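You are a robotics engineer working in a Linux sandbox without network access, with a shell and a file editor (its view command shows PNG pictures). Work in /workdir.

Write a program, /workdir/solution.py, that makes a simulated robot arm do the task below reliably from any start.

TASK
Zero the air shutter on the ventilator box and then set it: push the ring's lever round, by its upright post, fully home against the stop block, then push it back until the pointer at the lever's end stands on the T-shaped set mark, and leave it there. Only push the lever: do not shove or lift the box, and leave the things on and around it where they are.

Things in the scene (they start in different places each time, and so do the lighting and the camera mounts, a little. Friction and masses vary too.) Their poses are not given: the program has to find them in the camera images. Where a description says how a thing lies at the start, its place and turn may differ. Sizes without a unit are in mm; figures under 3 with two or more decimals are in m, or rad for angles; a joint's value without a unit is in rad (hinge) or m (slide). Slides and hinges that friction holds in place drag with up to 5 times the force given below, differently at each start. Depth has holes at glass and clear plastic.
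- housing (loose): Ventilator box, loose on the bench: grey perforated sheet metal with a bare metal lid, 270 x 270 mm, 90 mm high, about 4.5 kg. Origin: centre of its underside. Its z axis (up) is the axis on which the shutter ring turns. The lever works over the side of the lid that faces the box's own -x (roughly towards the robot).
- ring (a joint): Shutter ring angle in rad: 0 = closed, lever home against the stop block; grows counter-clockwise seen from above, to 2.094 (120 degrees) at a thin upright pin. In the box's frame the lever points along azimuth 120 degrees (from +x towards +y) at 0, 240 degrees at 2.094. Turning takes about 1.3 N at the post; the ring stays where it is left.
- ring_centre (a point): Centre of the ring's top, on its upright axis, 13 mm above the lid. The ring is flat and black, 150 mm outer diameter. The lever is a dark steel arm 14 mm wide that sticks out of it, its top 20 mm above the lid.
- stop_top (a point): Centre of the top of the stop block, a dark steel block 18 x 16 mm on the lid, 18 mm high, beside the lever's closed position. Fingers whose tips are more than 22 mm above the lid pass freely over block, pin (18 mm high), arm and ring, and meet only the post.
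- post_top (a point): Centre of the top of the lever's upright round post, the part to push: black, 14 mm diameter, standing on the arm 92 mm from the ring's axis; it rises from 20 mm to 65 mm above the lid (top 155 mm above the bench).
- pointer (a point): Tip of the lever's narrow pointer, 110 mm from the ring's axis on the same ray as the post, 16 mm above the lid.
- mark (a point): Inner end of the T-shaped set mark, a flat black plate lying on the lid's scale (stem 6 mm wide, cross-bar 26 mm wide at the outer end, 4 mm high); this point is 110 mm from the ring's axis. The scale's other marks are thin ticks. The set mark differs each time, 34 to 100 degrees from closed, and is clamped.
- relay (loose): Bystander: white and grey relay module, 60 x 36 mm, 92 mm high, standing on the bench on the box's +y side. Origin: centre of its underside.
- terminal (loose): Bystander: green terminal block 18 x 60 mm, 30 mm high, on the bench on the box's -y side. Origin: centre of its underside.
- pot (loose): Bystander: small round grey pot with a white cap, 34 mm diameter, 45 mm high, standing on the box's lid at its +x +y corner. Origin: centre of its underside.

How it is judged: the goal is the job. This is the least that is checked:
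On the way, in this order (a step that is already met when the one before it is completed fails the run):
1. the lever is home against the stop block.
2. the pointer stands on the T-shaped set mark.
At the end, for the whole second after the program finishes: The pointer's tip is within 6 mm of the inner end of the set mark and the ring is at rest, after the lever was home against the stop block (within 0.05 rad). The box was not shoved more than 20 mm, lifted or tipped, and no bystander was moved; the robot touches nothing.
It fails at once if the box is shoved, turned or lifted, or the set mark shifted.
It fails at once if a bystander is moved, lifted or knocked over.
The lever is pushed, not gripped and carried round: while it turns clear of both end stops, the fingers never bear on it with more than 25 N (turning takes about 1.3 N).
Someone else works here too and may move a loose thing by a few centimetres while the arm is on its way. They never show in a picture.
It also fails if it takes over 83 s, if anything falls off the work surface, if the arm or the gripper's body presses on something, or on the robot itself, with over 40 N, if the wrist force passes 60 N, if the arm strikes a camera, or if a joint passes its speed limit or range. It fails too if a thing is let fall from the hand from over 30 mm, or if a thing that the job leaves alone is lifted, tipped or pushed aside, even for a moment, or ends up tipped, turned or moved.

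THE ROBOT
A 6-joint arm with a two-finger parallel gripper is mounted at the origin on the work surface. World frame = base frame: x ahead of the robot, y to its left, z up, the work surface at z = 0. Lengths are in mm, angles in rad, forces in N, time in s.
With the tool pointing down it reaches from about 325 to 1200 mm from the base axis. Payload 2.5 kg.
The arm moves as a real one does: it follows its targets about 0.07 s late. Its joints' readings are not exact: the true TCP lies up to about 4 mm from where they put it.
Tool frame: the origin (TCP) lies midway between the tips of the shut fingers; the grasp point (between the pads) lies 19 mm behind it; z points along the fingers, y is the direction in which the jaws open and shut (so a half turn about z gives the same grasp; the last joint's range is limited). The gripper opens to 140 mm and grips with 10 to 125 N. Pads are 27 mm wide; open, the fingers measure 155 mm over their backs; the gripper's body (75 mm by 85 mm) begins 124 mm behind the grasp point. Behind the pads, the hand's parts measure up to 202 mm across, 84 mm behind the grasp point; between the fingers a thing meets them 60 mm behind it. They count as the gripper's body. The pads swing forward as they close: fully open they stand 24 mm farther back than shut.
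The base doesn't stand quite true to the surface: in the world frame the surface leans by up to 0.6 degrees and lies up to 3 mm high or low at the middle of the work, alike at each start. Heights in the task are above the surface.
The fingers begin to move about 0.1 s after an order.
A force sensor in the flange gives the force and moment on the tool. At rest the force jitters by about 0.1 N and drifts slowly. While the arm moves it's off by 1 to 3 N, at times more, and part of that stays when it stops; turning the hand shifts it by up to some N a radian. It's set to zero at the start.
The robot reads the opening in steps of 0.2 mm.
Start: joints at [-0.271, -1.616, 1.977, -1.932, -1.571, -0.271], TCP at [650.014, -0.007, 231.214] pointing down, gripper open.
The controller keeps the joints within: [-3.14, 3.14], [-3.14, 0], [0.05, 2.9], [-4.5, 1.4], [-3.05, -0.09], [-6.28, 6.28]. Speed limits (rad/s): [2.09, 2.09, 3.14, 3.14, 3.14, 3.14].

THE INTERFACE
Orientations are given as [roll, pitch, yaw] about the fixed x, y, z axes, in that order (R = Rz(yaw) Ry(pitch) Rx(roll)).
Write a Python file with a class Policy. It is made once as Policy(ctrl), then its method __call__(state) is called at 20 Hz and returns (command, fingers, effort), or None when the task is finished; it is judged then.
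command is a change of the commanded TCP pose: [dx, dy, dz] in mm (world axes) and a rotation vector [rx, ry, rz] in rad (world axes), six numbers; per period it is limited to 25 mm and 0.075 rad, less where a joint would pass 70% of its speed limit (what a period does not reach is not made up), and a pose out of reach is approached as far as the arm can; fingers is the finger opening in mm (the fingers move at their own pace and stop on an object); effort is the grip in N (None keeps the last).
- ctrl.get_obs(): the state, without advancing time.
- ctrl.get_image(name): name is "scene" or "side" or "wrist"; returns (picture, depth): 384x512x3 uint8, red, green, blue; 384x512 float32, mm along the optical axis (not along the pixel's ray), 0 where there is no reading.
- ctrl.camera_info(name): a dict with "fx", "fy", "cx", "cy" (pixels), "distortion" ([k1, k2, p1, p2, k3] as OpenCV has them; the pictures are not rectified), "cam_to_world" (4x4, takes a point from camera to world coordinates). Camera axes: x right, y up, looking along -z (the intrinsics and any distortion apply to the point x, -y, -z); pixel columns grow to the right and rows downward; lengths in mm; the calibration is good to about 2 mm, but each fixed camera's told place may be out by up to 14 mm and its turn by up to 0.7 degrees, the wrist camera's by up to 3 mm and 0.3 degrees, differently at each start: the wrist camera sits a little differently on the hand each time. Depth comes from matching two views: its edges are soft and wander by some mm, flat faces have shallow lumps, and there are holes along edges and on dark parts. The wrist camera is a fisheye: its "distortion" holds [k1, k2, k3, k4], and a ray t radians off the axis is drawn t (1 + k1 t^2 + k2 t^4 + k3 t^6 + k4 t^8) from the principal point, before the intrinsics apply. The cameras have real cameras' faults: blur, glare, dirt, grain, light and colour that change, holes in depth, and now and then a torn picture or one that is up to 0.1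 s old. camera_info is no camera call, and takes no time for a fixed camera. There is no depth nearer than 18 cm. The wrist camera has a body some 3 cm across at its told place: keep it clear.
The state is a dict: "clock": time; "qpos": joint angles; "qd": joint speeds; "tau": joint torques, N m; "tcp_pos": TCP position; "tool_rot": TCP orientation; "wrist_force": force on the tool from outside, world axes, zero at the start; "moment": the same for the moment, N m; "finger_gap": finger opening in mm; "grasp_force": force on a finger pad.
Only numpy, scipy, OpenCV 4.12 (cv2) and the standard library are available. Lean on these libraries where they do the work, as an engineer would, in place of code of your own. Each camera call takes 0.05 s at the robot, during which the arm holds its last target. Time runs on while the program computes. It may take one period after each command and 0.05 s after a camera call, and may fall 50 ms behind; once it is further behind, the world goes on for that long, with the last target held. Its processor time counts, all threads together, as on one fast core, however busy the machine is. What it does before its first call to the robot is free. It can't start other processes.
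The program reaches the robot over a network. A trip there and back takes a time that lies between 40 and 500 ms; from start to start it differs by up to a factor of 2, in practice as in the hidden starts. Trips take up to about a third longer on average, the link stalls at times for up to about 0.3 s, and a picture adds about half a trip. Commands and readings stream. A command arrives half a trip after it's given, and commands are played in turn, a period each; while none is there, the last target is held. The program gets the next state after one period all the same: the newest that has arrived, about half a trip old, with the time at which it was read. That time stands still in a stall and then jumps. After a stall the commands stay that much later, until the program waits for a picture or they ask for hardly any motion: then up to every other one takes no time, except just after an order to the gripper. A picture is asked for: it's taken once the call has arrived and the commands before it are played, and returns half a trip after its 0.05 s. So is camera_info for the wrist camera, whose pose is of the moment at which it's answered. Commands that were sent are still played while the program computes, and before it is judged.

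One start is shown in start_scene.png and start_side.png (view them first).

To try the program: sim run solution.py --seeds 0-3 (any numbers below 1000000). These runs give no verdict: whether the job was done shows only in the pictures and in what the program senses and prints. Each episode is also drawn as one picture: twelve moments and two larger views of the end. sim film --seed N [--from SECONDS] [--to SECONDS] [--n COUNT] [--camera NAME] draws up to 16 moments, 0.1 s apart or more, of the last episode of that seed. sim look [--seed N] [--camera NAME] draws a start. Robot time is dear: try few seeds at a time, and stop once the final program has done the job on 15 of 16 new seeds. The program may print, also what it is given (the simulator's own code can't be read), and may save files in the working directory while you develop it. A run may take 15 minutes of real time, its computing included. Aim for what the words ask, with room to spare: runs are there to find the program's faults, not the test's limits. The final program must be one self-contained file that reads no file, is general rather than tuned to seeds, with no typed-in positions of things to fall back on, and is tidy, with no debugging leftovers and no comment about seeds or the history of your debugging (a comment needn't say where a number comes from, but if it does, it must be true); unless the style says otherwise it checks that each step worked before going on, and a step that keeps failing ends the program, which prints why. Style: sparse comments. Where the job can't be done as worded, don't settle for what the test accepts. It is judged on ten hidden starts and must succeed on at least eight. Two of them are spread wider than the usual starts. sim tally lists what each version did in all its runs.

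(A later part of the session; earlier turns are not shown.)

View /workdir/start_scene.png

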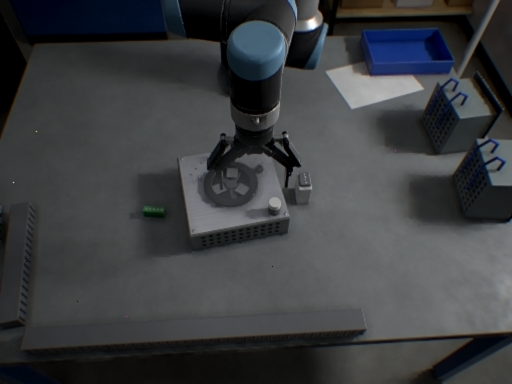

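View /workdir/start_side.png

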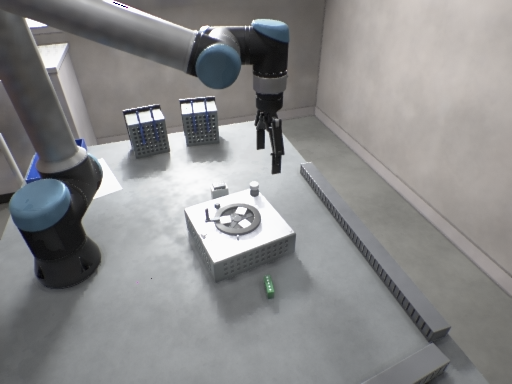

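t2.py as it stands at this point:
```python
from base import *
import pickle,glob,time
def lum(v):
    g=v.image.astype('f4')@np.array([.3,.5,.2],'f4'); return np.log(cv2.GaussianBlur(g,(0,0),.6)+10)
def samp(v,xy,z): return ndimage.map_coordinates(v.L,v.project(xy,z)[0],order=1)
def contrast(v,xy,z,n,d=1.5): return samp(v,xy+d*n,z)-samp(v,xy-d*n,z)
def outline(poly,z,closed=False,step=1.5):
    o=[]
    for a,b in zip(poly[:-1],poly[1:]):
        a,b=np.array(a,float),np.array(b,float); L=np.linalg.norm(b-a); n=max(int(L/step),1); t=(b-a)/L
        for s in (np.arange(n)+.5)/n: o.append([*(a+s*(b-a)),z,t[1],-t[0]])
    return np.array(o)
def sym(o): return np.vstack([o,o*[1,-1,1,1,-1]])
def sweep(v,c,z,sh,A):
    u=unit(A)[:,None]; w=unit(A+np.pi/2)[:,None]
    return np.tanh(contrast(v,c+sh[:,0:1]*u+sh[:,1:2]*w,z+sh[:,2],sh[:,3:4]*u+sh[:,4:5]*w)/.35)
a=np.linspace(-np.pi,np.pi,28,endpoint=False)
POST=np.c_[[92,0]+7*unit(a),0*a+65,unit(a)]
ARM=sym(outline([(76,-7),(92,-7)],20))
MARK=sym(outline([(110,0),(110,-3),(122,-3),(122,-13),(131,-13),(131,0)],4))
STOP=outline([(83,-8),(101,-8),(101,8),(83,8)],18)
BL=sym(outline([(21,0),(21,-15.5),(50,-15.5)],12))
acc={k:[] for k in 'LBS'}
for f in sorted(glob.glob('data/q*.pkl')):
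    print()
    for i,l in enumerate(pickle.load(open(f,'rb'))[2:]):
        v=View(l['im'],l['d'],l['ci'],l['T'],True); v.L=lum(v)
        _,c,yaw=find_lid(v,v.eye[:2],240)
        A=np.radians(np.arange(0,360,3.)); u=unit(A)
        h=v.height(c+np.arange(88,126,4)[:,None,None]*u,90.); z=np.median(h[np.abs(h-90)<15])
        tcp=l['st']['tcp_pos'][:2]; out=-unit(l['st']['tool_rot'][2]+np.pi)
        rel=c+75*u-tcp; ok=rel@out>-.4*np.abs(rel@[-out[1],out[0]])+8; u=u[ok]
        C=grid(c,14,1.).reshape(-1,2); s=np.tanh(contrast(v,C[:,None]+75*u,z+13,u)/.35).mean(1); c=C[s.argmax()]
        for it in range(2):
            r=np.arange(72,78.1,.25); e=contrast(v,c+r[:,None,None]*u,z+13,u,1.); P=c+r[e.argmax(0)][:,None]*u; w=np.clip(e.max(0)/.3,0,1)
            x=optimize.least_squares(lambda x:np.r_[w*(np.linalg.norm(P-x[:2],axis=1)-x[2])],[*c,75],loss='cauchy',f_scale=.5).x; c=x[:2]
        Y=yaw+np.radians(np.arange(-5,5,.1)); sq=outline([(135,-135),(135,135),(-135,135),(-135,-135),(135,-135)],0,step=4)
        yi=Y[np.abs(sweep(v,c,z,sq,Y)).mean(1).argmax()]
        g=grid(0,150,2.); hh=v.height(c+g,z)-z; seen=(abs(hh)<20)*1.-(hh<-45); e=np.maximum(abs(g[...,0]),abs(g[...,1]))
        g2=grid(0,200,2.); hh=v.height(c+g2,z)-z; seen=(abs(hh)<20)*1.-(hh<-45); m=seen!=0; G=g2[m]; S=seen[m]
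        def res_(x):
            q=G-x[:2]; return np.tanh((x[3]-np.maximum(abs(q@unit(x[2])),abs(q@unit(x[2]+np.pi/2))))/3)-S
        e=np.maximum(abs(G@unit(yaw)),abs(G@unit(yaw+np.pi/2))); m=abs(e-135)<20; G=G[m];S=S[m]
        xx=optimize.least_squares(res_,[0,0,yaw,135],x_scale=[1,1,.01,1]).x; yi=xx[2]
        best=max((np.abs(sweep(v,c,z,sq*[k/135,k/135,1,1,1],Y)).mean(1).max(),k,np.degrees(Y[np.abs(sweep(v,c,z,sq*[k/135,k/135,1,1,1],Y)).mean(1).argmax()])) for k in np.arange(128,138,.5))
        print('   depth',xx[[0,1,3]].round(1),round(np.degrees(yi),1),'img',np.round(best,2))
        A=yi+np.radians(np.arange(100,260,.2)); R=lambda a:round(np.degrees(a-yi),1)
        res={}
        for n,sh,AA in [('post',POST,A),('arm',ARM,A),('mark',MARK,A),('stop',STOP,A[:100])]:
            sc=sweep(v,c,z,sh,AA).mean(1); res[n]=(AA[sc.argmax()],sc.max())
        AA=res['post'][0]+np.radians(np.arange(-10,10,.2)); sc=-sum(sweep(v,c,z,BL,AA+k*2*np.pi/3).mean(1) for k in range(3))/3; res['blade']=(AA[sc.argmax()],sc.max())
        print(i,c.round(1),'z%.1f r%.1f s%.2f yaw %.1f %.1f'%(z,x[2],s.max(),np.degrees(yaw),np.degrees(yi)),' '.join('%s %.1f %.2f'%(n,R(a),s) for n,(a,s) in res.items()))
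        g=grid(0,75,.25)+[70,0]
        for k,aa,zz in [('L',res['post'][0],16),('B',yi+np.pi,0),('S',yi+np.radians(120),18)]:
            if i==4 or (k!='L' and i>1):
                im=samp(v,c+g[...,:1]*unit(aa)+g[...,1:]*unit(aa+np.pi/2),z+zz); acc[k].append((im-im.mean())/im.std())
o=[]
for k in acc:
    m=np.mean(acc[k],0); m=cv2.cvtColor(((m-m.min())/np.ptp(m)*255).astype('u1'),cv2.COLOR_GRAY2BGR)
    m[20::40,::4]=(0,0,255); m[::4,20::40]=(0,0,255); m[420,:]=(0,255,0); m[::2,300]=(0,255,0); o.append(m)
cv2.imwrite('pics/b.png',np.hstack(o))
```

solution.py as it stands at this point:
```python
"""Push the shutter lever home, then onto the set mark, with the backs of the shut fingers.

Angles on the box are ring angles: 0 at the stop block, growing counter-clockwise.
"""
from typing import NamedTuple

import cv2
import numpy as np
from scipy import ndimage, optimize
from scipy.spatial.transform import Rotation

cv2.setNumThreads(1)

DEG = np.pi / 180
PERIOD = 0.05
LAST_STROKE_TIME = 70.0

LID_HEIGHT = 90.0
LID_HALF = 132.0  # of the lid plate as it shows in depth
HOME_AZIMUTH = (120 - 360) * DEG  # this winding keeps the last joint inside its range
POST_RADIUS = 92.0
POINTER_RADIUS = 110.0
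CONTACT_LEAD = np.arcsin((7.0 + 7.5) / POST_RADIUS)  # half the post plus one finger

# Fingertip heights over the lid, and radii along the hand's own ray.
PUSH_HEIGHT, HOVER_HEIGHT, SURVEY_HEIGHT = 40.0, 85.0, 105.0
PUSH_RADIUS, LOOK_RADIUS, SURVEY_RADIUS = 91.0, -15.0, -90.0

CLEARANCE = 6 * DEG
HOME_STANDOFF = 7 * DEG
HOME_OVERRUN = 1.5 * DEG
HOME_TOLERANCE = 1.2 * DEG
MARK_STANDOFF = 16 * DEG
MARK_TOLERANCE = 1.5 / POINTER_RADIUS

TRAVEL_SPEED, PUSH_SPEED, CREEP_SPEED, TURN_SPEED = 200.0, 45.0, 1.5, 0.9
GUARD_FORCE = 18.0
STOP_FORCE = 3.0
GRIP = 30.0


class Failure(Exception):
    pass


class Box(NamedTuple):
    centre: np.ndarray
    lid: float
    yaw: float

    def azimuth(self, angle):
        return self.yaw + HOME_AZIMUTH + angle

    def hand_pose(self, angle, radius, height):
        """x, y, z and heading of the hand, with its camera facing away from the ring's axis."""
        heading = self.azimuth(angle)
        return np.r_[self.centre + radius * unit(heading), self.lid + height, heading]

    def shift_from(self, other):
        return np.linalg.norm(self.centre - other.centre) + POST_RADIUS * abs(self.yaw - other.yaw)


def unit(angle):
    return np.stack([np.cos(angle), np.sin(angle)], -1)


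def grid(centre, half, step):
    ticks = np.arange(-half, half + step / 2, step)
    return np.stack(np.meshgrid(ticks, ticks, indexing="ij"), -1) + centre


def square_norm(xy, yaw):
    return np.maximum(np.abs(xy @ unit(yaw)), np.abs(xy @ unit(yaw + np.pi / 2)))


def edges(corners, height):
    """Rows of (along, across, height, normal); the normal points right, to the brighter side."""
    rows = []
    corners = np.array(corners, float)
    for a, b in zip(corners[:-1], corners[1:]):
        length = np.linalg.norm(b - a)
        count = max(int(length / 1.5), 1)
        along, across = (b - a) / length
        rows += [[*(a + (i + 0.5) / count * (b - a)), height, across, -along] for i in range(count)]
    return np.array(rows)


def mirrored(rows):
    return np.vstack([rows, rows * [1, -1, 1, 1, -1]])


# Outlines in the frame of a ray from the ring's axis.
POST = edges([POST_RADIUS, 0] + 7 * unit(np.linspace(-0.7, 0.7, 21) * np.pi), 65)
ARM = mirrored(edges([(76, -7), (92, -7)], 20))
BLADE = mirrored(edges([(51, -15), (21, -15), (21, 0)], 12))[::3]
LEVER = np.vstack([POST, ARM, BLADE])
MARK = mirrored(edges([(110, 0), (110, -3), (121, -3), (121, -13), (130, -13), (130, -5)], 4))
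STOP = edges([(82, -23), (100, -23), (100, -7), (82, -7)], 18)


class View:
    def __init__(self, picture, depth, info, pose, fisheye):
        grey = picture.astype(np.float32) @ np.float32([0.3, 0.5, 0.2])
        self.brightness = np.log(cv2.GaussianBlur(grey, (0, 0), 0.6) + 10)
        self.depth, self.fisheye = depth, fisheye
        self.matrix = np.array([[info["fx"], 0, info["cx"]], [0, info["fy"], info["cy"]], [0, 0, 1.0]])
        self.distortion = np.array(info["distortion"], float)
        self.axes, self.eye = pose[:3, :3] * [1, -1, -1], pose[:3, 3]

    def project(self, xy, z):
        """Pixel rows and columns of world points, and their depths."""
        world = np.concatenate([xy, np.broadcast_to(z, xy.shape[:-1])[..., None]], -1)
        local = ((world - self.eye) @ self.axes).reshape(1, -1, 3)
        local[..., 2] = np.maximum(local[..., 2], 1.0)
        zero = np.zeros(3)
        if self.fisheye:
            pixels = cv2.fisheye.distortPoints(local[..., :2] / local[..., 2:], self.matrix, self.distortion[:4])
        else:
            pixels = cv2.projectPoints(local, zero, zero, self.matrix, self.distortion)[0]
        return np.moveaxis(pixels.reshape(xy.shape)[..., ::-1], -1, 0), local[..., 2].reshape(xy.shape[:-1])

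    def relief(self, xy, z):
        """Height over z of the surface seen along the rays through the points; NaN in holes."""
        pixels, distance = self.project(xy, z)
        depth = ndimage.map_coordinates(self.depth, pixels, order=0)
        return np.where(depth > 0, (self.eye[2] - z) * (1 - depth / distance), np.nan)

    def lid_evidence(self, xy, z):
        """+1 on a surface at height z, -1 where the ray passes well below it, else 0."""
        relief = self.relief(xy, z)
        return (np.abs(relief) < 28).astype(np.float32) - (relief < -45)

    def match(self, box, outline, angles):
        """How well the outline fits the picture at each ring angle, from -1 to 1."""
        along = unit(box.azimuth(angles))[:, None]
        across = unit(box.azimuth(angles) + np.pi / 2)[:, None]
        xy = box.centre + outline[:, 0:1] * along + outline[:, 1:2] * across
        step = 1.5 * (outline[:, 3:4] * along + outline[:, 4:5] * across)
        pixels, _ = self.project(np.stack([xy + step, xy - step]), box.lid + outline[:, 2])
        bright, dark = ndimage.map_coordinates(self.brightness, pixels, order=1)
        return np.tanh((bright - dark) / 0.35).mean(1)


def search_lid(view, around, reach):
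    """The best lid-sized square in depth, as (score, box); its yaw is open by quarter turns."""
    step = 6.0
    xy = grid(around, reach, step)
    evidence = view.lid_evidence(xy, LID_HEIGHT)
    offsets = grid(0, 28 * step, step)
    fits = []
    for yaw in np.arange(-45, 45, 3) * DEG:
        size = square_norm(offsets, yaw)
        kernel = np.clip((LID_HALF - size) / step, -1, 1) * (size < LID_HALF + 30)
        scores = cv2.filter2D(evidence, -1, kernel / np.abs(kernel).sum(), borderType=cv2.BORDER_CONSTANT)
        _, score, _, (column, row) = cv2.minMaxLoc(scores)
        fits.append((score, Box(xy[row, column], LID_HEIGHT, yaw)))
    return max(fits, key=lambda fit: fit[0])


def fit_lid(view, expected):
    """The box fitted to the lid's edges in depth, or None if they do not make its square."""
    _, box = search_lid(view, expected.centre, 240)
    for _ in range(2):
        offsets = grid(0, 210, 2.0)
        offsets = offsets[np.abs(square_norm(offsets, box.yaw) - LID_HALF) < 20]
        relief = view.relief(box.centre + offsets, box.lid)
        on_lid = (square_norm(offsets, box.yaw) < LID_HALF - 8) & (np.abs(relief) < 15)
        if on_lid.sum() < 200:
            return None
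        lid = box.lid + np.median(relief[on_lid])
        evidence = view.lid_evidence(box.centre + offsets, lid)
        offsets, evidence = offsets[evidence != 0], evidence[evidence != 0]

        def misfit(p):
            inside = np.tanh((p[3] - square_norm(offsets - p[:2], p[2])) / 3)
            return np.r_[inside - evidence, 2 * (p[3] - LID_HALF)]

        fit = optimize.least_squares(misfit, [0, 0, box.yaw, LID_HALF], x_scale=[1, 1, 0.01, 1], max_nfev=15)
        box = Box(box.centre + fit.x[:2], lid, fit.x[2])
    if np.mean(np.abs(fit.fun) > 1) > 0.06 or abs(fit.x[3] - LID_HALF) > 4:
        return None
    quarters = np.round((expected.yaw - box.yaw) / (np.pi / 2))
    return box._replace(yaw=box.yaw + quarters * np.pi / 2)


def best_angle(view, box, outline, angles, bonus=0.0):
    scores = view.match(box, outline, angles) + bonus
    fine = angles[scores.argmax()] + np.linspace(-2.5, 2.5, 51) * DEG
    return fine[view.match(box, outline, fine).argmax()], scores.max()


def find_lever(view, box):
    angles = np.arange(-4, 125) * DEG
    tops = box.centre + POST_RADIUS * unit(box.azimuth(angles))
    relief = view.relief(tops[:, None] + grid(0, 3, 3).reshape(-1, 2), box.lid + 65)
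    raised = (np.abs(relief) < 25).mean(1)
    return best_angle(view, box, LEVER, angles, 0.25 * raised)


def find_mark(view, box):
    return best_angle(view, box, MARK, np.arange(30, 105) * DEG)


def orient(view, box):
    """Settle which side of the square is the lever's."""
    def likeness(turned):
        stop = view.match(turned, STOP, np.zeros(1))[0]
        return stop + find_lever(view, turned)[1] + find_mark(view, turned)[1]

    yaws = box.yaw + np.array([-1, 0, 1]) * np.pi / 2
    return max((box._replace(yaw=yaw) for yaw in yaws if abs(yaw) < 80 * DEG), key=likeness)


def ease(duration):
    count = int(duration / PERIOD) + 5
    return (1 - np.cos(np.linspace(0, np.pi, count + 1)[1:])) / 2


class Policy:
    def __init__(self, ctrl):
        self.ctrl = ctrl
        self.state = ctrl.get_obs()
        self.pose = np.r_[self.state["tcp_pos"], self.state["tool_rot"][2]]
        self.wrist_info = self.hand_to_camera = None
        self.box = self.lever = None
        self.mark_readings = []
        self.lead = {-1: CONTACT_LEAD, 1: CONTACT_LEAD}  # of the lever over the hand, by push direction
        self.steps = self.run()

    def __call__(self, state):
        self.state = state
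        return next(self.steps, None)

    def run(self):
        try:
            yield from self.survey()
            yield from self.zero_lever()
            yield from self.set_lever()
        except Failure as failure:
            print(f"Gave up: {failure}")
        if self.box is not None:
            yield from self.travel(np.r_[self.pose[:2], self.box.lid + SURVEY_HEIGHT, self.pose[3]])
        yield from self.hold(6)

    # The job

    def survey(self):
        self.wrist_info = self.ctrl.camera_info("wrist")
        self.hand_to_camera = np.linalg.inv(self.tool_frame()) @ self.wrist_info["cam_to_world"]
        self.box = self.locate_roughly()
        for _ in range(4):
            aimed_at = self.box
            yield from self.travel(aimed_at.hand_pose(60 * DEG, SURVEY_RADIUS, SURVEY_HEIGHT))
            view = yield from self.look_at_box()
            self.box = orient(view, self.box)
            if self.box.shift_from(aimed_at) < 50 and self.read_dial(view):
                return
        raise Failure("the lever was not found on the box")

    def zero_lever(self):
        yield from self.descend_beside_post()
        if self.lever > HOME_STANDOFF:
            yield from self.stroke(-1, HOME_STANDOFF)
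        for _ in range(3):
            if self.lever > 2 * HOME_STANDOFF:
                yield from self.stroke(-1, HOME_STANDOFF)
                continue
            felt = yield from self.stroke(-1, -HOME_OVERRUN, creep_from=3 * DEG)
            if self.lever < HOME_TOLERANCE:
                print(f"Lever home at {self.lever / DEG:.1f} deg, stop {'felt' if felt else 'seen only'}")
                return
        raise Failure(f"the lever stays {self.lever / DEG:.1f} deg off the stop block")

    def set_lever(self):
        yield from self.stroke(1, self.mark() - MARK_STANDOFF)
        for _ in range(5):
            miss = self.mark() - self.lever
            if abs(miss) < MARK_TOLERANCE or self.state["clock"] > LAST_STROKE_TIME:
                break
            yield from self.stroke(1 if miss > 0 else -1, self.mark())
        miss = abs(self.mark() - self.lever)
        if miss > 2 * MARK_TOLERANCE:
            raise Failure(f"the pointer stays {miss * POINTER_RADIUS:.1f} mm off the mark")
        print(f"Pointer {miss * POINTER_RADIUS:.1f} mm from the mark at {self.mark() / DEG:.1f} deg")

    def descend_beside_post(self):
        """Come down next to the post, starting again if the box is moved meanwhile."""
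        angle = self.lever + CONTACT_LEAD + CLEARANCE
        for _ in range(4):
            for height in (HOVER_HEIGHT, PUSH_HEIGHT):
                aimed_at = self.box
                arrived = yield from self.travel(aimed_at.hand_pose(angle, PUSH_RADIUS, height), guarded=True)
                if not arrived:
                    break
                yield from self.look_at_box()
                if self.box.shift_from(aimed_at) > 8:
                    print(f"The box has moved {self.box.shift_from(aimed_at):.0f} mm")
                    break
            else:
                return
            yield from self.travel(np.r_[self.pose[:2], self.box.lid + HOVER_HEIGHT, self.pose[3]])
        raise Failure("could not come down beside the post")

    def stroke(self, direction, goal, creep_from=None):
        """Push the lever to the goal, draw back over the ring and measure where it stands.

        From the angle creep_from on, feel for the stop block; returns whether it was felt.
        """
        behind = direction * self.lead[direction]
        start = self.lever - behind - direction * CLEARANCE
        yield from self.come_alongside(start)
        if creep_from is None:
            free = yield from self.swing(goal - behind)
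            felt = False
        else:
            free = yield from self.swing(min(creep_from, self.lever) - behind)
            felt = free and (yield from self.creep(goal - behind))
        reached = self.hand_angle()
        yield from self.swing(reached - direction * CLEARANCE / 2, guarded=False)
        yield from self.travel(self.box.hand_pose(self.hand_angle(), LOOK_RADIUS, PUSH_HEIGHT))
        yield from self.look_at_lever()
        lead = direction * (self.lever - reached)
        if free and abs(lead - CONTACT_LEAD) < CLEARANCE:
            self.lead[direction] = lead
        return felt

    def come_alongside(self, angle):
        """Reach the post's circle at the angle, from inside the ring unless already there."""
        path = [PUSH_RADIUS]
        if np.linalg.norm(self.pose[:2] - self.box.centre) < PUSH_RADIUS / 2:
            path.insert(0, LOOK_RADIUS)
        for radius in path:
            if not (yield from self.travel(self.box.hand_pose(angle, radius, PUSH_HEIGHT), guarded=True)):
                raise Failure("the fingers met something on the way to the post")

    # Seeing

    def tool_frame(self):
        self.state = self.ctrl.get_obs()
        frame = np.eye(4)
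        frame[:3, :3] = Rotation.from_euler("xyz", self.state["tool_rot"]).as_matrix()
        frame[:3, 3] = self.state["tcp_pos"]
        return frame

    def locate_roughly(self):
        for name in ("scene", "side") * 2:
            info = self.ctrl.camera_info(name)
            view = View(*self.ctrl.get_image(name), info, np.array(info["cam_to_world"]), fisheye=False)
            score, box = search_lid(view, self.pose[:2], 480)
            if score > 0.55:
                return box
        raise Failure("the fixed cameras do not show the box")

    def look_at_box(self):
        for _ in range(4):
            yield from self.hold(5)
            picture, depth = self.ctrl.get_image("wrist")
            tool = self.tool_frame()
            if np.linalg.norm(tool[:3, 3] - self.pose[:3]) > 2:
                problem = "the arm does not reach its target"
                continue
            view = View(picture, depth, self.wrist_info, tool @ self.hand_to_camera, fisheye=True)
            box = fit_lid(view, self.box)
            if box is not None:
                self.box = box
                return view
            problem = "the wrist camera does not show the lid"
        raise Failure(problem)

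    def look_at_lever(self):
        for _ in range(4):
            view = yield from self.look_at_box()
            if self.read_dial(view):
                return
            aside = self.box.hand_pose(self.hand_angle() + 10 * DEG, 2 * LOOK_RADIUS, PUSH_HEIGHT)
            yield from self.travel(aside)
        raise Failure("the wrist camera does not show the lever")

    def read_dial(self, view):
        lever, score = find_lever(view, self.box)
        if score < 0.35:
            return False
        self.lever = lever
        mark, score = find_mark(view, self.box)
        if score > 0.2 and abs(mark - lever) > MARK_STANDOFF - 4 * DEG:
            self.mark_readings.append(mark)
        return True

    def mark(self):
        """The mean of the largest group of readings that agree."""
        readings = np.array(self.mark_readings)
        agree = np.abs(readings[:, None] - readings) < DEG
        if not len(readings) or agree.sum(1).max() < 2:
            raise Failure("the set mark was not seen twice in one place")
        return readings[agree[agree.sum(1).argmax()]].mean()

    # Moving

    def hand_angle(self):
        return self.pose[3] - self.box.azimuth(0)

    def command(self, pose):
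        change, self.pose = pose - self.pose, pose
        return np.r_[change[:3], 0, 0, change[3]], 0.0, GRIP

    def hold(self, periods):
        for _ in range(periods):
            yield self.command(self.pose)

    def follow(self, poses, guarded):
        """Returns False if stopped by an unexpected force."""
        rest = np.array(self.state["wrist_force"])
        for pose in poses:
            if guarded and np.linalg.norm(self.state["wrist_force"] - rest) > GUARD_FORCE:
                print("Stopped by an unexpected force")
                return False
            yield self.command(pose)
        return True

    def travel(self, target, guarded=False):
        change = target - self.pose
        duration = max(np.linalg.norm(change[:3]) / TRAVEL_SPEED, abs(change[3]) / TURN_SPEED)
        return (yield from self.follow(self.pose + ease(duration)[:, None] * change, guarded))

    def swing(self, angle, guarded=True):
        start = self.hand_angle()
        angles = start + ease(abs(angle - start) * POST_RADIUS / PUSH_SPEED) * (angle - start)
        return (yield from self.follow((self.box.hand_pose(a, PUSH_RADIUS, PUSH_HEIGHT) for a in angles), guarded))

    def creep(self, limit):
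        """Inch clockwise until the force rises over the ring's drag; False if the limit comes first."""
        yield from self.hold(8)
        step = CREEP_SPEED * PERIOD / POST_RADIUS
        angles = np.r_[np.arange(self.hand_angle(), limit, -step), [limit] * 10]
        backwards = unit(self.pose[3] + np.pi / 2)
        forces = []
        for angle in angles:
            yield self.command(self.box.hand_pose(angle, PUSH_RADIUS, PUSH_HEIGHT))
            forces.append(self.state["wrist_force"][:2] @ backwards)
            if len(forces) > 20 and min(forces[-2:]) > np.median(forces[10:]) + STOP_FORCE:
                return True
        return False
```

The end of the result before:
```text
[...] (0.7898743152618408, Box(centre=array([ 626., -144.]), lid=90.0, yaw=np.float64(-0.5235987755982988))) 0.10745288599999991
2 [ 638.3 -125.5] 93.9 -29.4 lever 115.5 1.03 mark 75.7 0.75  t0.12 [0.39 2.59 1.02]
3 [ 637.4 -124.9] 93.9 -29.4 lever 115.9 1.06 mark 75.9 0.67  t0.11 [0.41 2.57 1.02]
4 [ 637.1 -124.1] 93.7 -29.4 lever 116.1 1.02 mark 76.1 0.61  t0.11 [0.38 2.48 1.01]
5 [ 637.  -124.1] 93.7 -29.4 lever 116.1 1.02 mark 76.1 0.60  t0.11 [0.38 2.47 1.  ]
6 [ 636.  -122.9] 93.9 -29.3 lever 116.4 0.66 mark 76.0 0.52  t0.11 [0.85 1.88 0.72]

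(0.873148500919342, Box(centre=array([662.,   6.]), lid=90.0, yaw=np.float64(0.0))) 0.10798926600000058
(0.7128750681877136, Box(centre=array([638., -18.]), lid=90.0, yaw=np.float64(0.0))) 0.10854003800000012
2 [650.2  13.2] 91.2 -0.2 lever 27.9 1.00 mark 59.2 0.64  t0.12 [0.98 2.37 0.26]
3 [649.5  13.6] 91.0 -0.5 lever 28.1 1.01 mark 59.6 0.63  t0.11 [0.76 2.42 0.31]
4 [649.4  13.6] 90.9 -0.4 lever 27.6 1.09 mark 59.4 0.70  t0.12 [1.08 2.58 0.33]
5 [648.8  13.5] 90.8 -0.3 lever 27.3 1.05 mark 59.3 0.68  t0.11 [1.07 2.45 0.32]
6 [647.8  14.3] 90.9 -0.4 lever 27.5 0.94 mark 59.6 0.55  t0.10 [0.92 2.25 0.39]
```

```bash
cd /workdir; cat > mkdev.sh <<'X'
cat solution.py > dev.py
cat >> dev.py <<'E'

import pickle,time
_P=Policy; _V=View; LOG=dict(views=[],st=[],ev=[])
class View(_V):
    def __init__(s,*a,**k):
        super().__init__(*a,**k); LOG['views'].append((a,k))
class Policy(_P):
    tag=''
    def __call__(s,st):
        r=super().__call__(st)
        LOG['st'].append((st,s.pose.copy(),s.tag,s.hand_angle() if s.box else 0))
        if r is None:
            n='data/r%d.pkl'%(time.time()*1000); print(n); pickle.dump(LOG,open(n,'wb'))
        return r
    def look_at_box(s):
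        n=len(LOG['views']); v=yield from super().look_at_box(); b=s.box
        L=find_lever(v,b) ;M=find_mark(v,b)
        LOG['ev'].append((len(LOG['views'])-1,tuple(b),L,M))
        print('t%.1f n%d c%s z%.1f yaw%.1f lever %.1f (%.2f) mark %.1f (%.2f) lead %.1f %.1f'%(s.state['clock'],len(LOG['views'])-n,b.centre.round(1),b.lid,b.yaw/DEG,L[0]/DEG,L[1],M[0]/DEG,M[1],s.lead[-1]/DEG,s.lead[1]/DEG))
        return v
    def creep(s,l):
        s.tag='creep'; r=yield from super().creep(l); s.tag=''; print('  creep end at lever %.1f'%((s.hand_angle()-s.lead[-1])/DEG)); return r
    def swing(s,a,guarded=True):
        s.tag='swing'; r=yield from super().swing(a,guarded); s.tag=''; return r
E
X
sh mkdev.sh; sim run dev.py --seeds 0-2
```

```text
seed 0: ran (44.39 s, 0.48 s of it while the program computed)
  peaks (forces smoothed over 0.04 s; joint_speed as a share of its limit): {'wrist_N': 22.74, 'joint_speed': 0.44}
  printed:
    t6.0 n1 c[ 512.4 -143.9] z92.5 yaw-33.1 lever 99.1 (0.87) mark 93.9 (0.53) lead 9.1 9.1
    t8.1 n1 c[ 510.7 -140.9] z93.2 yaw-33.1 lever 98.7 (0.45) mark 94.2 (0.40) lead 9.1 9.1
    t9.4 n1 c[ 511.  -140.8] z93.3 yaw-33.3 lever 99.3 (0.43) mark 94.2 (0.45) lead 9.1 9.1
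    Stopped by an unexpected force
    t14.2 n1 c[ 510.8 -142. ] z92.7 yaw-32.9 lever 32.8 (1.07) mark 94.6 (0.73) lead 9.1 9.1
    t18.6 n1 c[ 509.5 -141.8] z92.7 yaw-33.1 lever 8.7 (1.09) mark 95.1 (0.69) lead 9.1 9.1
      creep end at lever -1.4
    t27.6 n1 c[ 509.2 -142. ] z92.6 yaw-33.2 lever -0.5 (0.98) mark 95.1 (0.80) lead 7.4 9.1
    Lever home at -0.5 deg, stop felt
    t34.4 n1 c[ 511.4 -141.7] z92.7 yaw-33.2 lever 80.9 (0.98) mark 94.8 (0.63) lead 6.5 9.1
    t38.4 n1 c[ 512.7 -141.5] z92.8 yaw-33.1 lever 94.1 (0.99) mark 94.5 (0.64) lead 6.5 11.0
    t41.8 n1 c[ 512.6 -141.2] z92.7 yaw-33.0 lever 94.9 (0.97) mark 94.6 (0.61) lead 6.5 10.2
    Pointer 0.0 mm from the mark at 94.9 deg
    data/r1799218104125.pkl
seed 1: ran (32.0 s, 0.33 s of it while the program computed)
  peaks (forces smoothed over 0.04 s; joint_speed as a share of its limit): {'wrist_N': 13.16, 'joint_speed': 0.44}
  printed:
    t4.7 n1 c[671.2  45.8] z89.6 yaw23.0 lever 52.3 (1.02) mark 62.0 (0.56) lead 9.1 9.1
    t6.6 n1 c[666.3  45.8] z90.3 yaw23.0 lever 54.4 (0.33) mark 61.5 (0.29) lead 9.1 9.1
    t7.8 n1 c[664.8  45.8] z90.6 yaw23.2 lever 54.2 (0.41) mark 61.6 (0.32) lead 9.1 9.1
    t12.1 n1 c[666.3  44.4] z90.3 yaw22.9 lever 10.3 (0.87) mark 62.5 (0.68) lead 9.1 9.1
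      creep end at lever -0.8
    t20.1 n1 c[665.3  44.3] z90.3 yaw23.0 lever -0.5 (0.77) mark 62.4 (0.71) lead 5.8 9.1
    Lever home at -0.5 deg, stop felt
    t25.6 n1 c[667.7  44.8] z90.3 yaw23.0 lever 49.7 (0.93) mark 62.1 (0.72) lead 5.5 9.1
    t29.5 n1 c[668.2  45.4] z90.2 yaw23.1 lever 62.4 (0.87) mark 61.8 (0.70) lead 5.5 12.3
    Pointer 0.1 mm from the mark at 62.3 deg
    data/r1799218086275.pkl
seed 2: ran (35.04 s, 0.34 s of it while the program computed)
  peaks (forces smoothed over 0.04 s; joint_speed as a share of its limit): {'wrist_N': 14.3, 'joint_speed': 0.41}
  printed:
    t5.2 n1 c[542.5 -42.3] z93.0 yaw-7.2 lever 79.7 (0.92) mark 83.1 (0.39) lead 9.1 9.1
    t7.2 n1 c[538.1 -40.7] z93.4 yaw-7.3 lever 79.7 (0.38) mark 82.8 (0.19) lead 9.1 9.1
    t8.3 n1 c[538.6 -40.2] z93.2 yaw-7.2 lever 80.2 (0.40) mark 82.8 (0.27) lead 9.1 9.1
    t13.6 n1 c[538.6 -43. ] z92.9 yaw-7.3 lever 7.6 (0.77) mark 83.0 (0.66) lead 9.1 9.1
      creep end at lever -1.4
    t22.4 n1 c[538.2 -43. ] z92.8 yaw-7.2 lever -0.2 (0.67) mark 82.9 (0.68) lead 8.5 9.1
    Lever home at -0.2 deg, stop felt
    t28.6 n1 c[539.6 -41.9] z92.9 yaw-7.1 lever 68.8 (0.63) mark 82.8 (0.42) lead 7.2 9.1
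    t32.6 n1 c[540.2 -41.5] z92.8 yaw-7.3 lever 82.8 (0.76) mark 82.9 (0.50) lead 7.2 10.9
    Pointer 0.2 mm from the mark at 82.9 deg
    data/r1799218090080.pkl
seed 0 drawn, picture: /workdir/pics/film_11_0.png
seed 1 drawn, picture: /workdir/pics/film_11_1.png
seed 2 drawn, picture: /workdir/pics/film_11_2.png
3 run
```

```bash
cd /workdir; cat > plot.py <<'E'
import pickle,sys,cv2,numpy as np
rows=[]
for f in sys.argv[1:]:
    G=pickle.load(open(f,'rb')); S=G['st']
    im=np.full((400,1800,3),255,'u1'); t=np.array([s[0]['clock'] for s in S]); F=np.array([s[0]['wrist_force'] for s in S]); h=np.array([s[0]['tool_rot'][2] for s in S])
    k=1780/t[-1]
    for y in range(-25,26,5): cv2.line(im,(0,200-y*8),(1800,200-y*8),(200,200,200) if y else (0,0,0))
    for x in range(0,int(t[-1]),5): cv2.putText(im,str(x),(int(x*k),395),0,.5,(0,0,0))
    for v,c in [(-F[:,0]*np.sin(h)+F[:,1]*np.cos(h),(0,0,255)),(F[:,0]*np.cos(h)+F[:,1]*np.sin(h),(0,160,0)),(F[:,2],(255,0,0))]:
        cv2.polylines(im,[np.c_[t*k,200-v*8].astype('i4')],False,c)
    for s,tt in zip(S,t):
        if s[2]: cv2.circle(im,(int(tt*k),8),2,(0,0,0) if s[2]=='swing' else (255,0,255))
    rows.append(im)
cv2.imwrite('pics/b.png',np.vstack(rows))
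E
python3 plot.py data/r1799218104125.pkl data/r1799218086275.pkl data/r1799218090080.pkl
```

View /workdir/pics/b.png

View /workdir/pics/film_11_0.png

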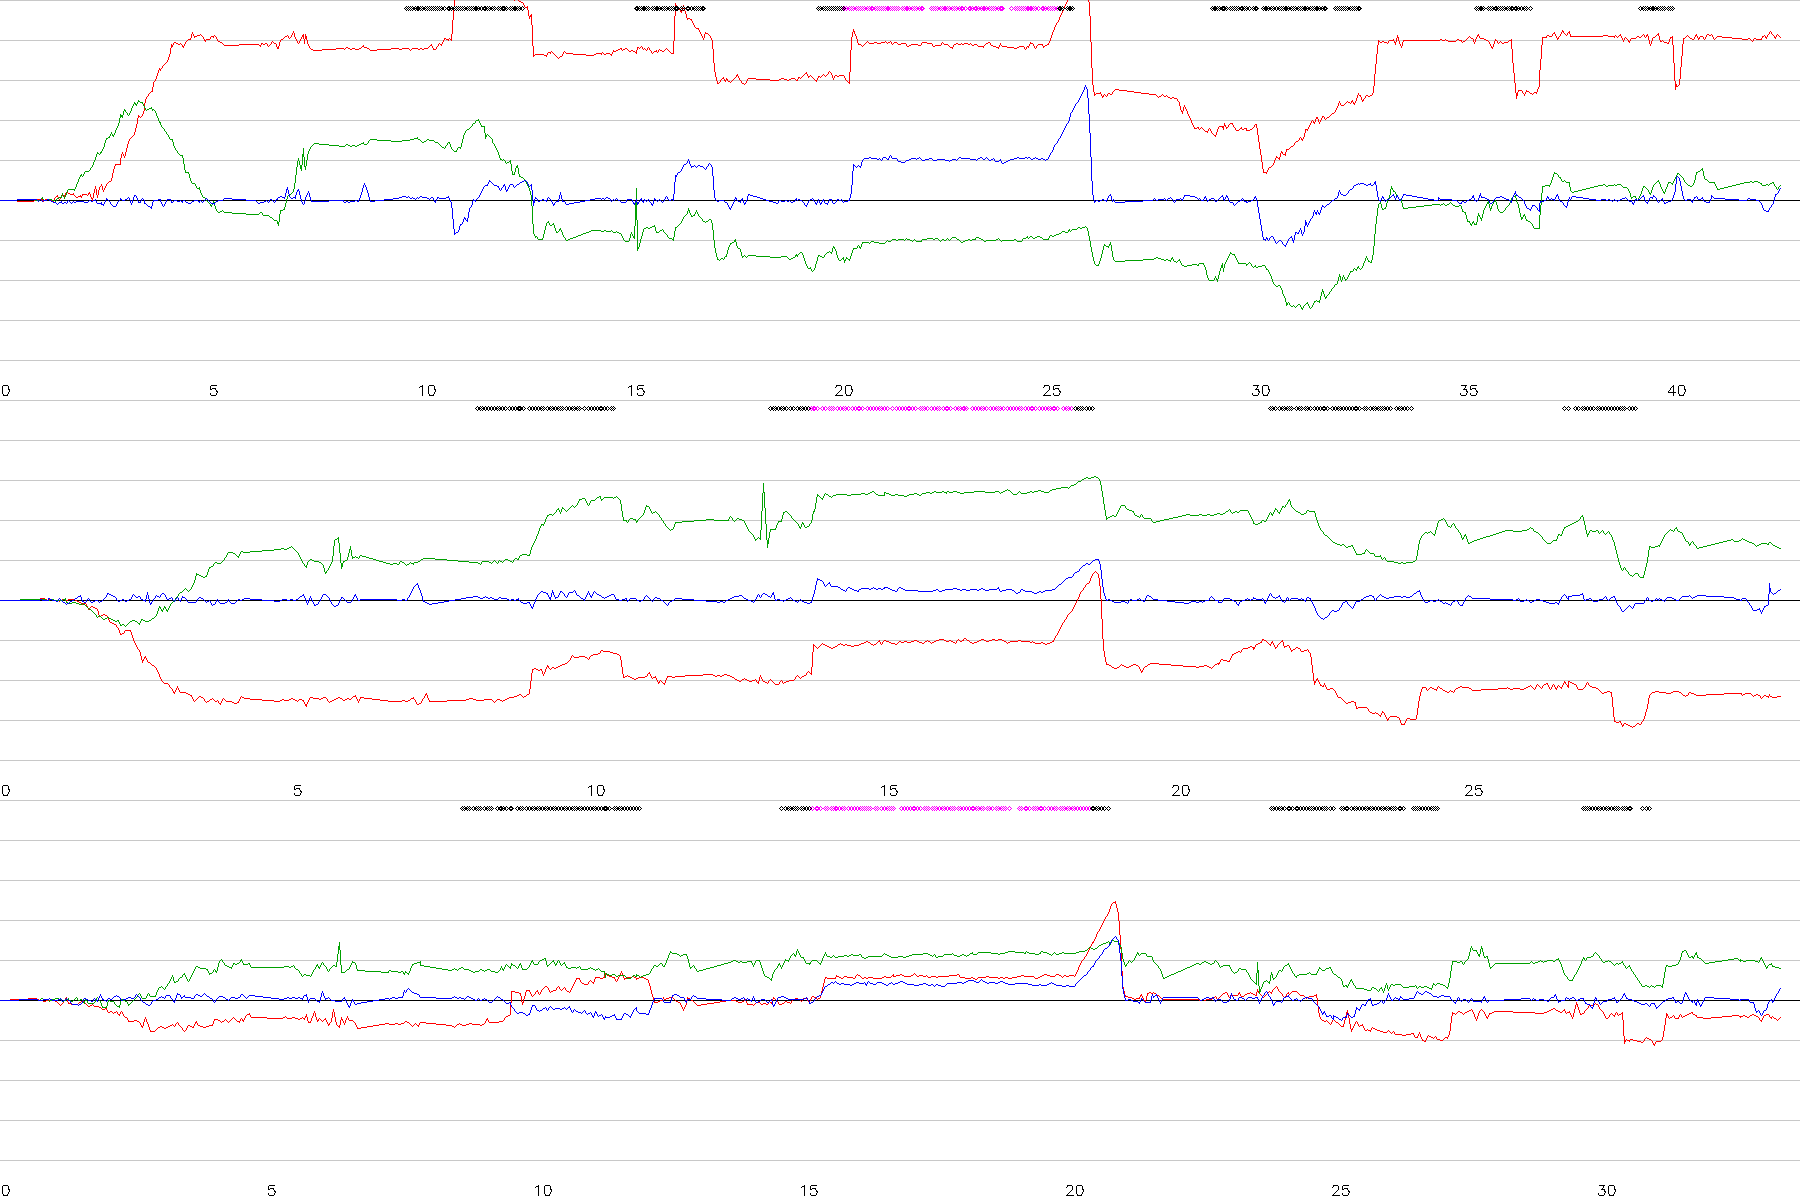

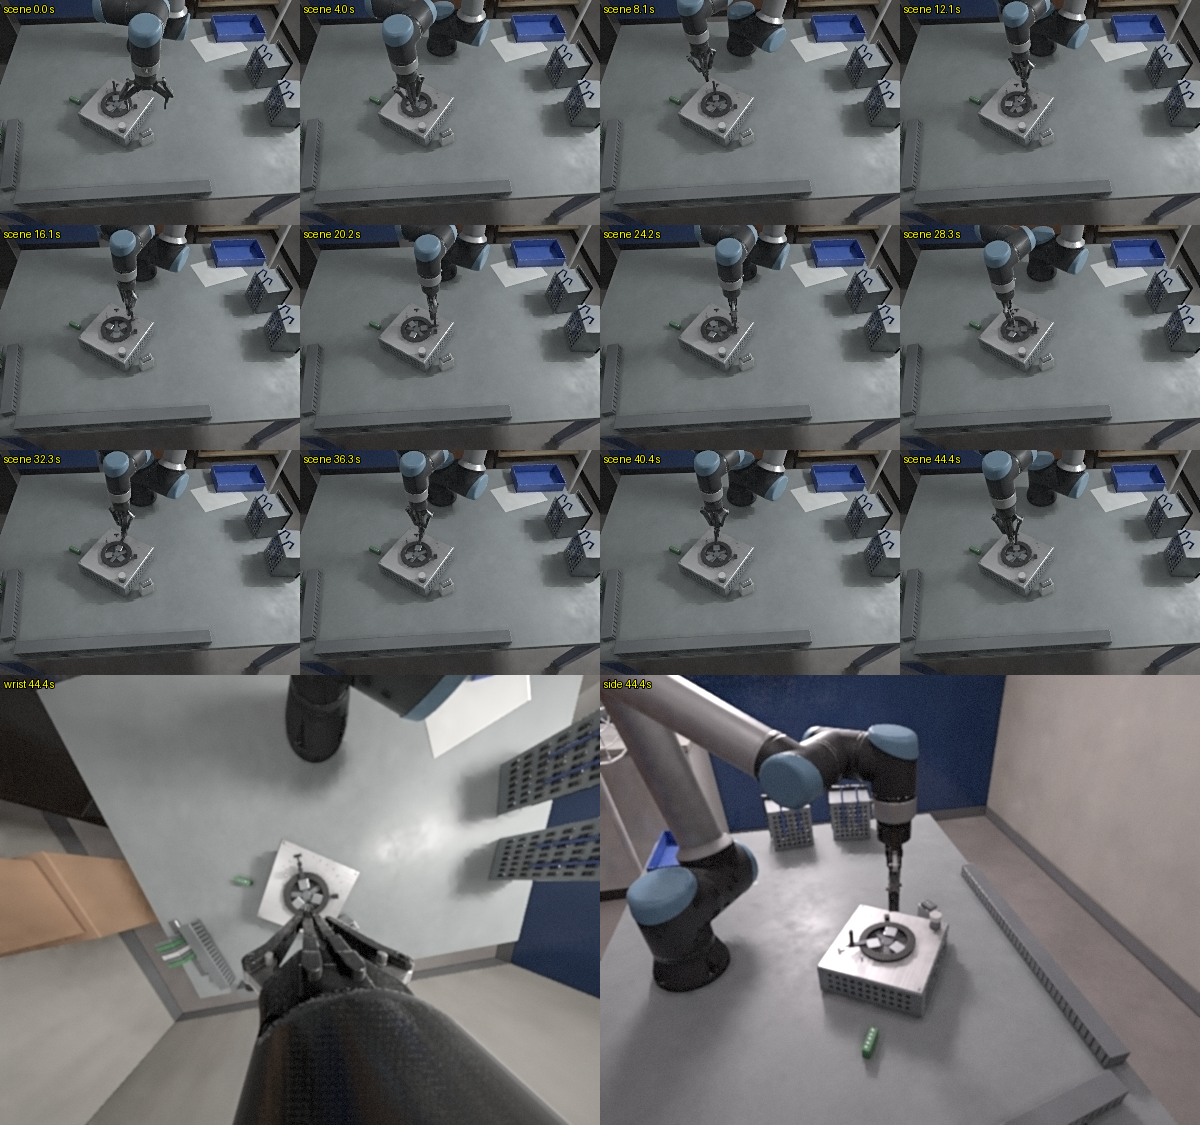

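```bash
cd /workdir; python3 - <<'E'
s=open('solution.py').read()
def rep(a,b):
    global s
    assert s.count(a)==1,a
    s=s.replace(a,b)
rep('from typing import NamedTuple','from collections import deque\nfrom typing import NamedTuple')
rep('CLEARANCE = 6 * DEG\nHOME_STANDOFF = 7 * DEG\n','CLEARANCE = 8 * DEG\nHOME_STANDOFF = 8 * DEG\nHOME_CREEP = 3 * DEG\n')
rep('45.0, 1.5, 0.9','45.0, 1.2, 0.9')
rep('GUARD_FORCE = 18.0\nSTOP_FORCE = 3.0','GUARD_FORCE = 16.0\nSTOP_FORCE = 2.0')
rep('''        self.lead = {-1: CONTACT_LEAD, 1: CONTACT_LEAD}  # of the lever over the hand, by push direction
''','''        self.skew = 0.0  # ring angle of the fingers as the camera has it, less the commanded one
''')
rep('''            yield from self.survey()
            yield from self.zero_lever()''','''            yield from self.approach()
            yield from self.zero_lever()''')
rep('''        if self.box is not None:
            yield from self.travel(np.r_[self.pose[:2], self.box.lid + SURVEY_HEIGHT, self.pose[3]])
''','''        yield from self.rise()
''')
rep('''    def survey(self):
        self.wrist_info = self.ctrl.camera_info("wrist")
        self.hand_to_camera = np.linalg.inv(self.tool_frame()) @ self.wrist_info["cam_to_world"]
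        self.box = self.locate_roughly()
''','''    def approach(self):
        self.wrist_info = self.ctrl.camera_info("wrist")
        self.hand_to_camera = np.linalg.inv(self.tool_frame()) @ self.wrist_info["cam_to_world"]
        self.box = self.locate_roughly()
        for _ in range(3):
            yield from self.survey()
            if (yield from self.descend_beside_post()):
                return
            yield from self.rise()
        raise Failure("could not come down beside the post")

    def survey(self):
''')
a=s.index('    def zero_lever'); b=s.index('    def set_lever')
s=s[:a]+'''    def descend_beside_post(self):
        """Returns False if the way is blocked or the box is moved meanwhile."""
        angle = self.lever + CONTACT_LEAD + CLEARANCE
        for height in (HOVER_HEIGHT, PUSH_HEIGHT):
            aimed_at = self.box
            if not (yield from self.travel(aimed_at.hand_pose(angle, PUSH_RADIUS, height), guarded=True)):
                return False
            yield from self.look_at_box()
            if self.box.shift_from(aimed_at) > 10:
                print(f"The box is {self.box.shift_from(aimed_at):.0f} mm from where it was seen")
                return False
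        return True

    def zero_lever(self):
        if self.lever > HOME_STANDOFF:
            yield from self.stroke(-1, HOME_STANDOFF)
        for _ in range(3):
            if self.lever > 2 * HOME_STANDOFF:
                yield from self.stroke(-1, HOME_STANDOFF)
                continue
            felt = yield from self.stroke(-1, HOME_CREEP, then_creep=True)
            if self.lever < HOME_TOLERANCE:
                print(f"Lever home at {self.lever / DEG:.1f} deg, stop {'felt' if felt else 'seen only'}")
                return
        raise Failure(f"the lever stays {self.lever / DEG:.1f} deg off the stop block")

'''+s[b:]
a=s.index('    def descend_beside_post(self):\n        """Come'); b=s.index('    def come_alongside')
s=s[:a]+'''    def stroke(self, direction, goal, then_creep=False):
        """Push the lever to the goal, draw back over the ring and measure where it stands.

        Returns whether the stop block was felt.
        """
        lead = direction * CONTACT_LEAD + self.skew
        yield from self.come_alongside(self.lever - lead - direction * CLEARANCE)
        free = yield from self.swing(goal - lead)
        felt = then_creep and free and (yield from self.creep(-HOME_OVERRUN - lead))
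        reached = self.hand_angle()
        yield from self.swing(reached - direction * CLEARANCE / 2, guarded=False)
        yield from self.travel(self.box.hand_pose(self.hand_angle(), LOOK_RADIUS, PUSH_HEIGHT))
        yield from self.look_at_lever()
        skew = self.lever - reached - direction * CONTACT_LEAD
        if free and not felt and abs(skew) < CLEARANCE:
            self.skew = skew
        return felt

'''+s[b:]
rep('''        for name in ("scene", "side") * 2:
            info = self.ctrl.camera_info(name)
            view = View(*self.ctrl.get_image(name), info, np.array(info["cam_to_world"]), fisheye=False)
            score, box = search_lid(view, self.pose[:2], 480)
            if score > 0.55:
                return box
''','''        for _ in range(3):
            fits = []
            for name in ("scene", "side"):
                info = self.ctrl.camera_info(name)
                view = View(*self.ctrl.get_image(name), info, np.array(info["cam_to_world"]), fisheye=False)
                fits.append(search_lid(view, self.pose[:2], 480))
            score, box = max(fits, key=lambda fit: fit[0])
            if score > 0.5:
                return box
''')
rep('''        """Returns False if stopped by an unexpected force."""
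        rest = np.array(self.state["wrist_force"])
        for pose in poses:
            if guarded and np.linalg.norm(self.state["wrist_force"] - rest) > GUARD_FORCE:
''','''        """Returns False if stopped by a jump in force; the sensor's zero wanders as the hand turns."""
        recent = deque(maxlen=7)
        for pose in poses:
            recent.append(np.array(self.state["wrist_force"]))
            if guarded and np.linalg.norm(recent[-1] - recent[0]) > GUARD_FORCE:
''')
rep('''    def swing(self''','''    def rise(self):
        yield from self.travel(np.r_[self.pose[:2], max(self.pose[2], LID_HEIGHT + SURVEY_HEIGHT), self.pose[3]])

    def swing(self''')
open('solution.py','w').write(s)
m=open('mkdev.sh').read()
m=m.replace("lead %.1f %.1f","skew %.1f").replace("s.lead[-1]/DEG,s.lead[1]/DEG","s.skew/DEG").replace("s.hand_angle()-s.lead[-1]","s.hand_angle()-CONTACT_LEAD+s.skew")
open('mkdev.sh','w').write(m)
E
cat > ends.py <<'E'
from solution import *
import pickle,sys
T=[]
for f in sys.argv[1:]:
    G=pickle.load(open(f,'rb')); ev=G['ev']; col=[]
    home=min(ev[3:],key=lambda e:e[2][0])
    for (i,b,L,M),ang,z in((home,0,18),(ev[-1],ev[-1][2][0],10)):
        a,k=G['views'][i]; v=View(*a,**k); b=Box(*b); g=grid(0,37.4,.2)+[100,0]; az=b.azimuth(ang)
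        px,_=v.project(b.centre+g[...,:1]*unit(az)+g[...,1:]*unit(az+np.pi/2),b.lid+z)
        im=cv2.remap(a[0],px[1].astype('f4'),px[0].astype('f4'),cv2.INTER_CUBIC)[...,::-1]
        im=cv2.normalize(im,None,0,255,cv2.NORM_MINMAX); im[::8,187]=(0,0,255); col.append(im)
    T.append(np.vstack(col))
while len(T)%4 and len(T)>4: T.append(0*T[0])
cv2.imwrite('pics/c.png',np.vstack([np.hstack(T[i:i+4]) for i in range(0,len(T),4)]))
E
python3 ends.py data/r1799218104125.pkl data/r1799218086275.pkl data/r1799218090080.pkl
```

View /workdir/pics/c.png

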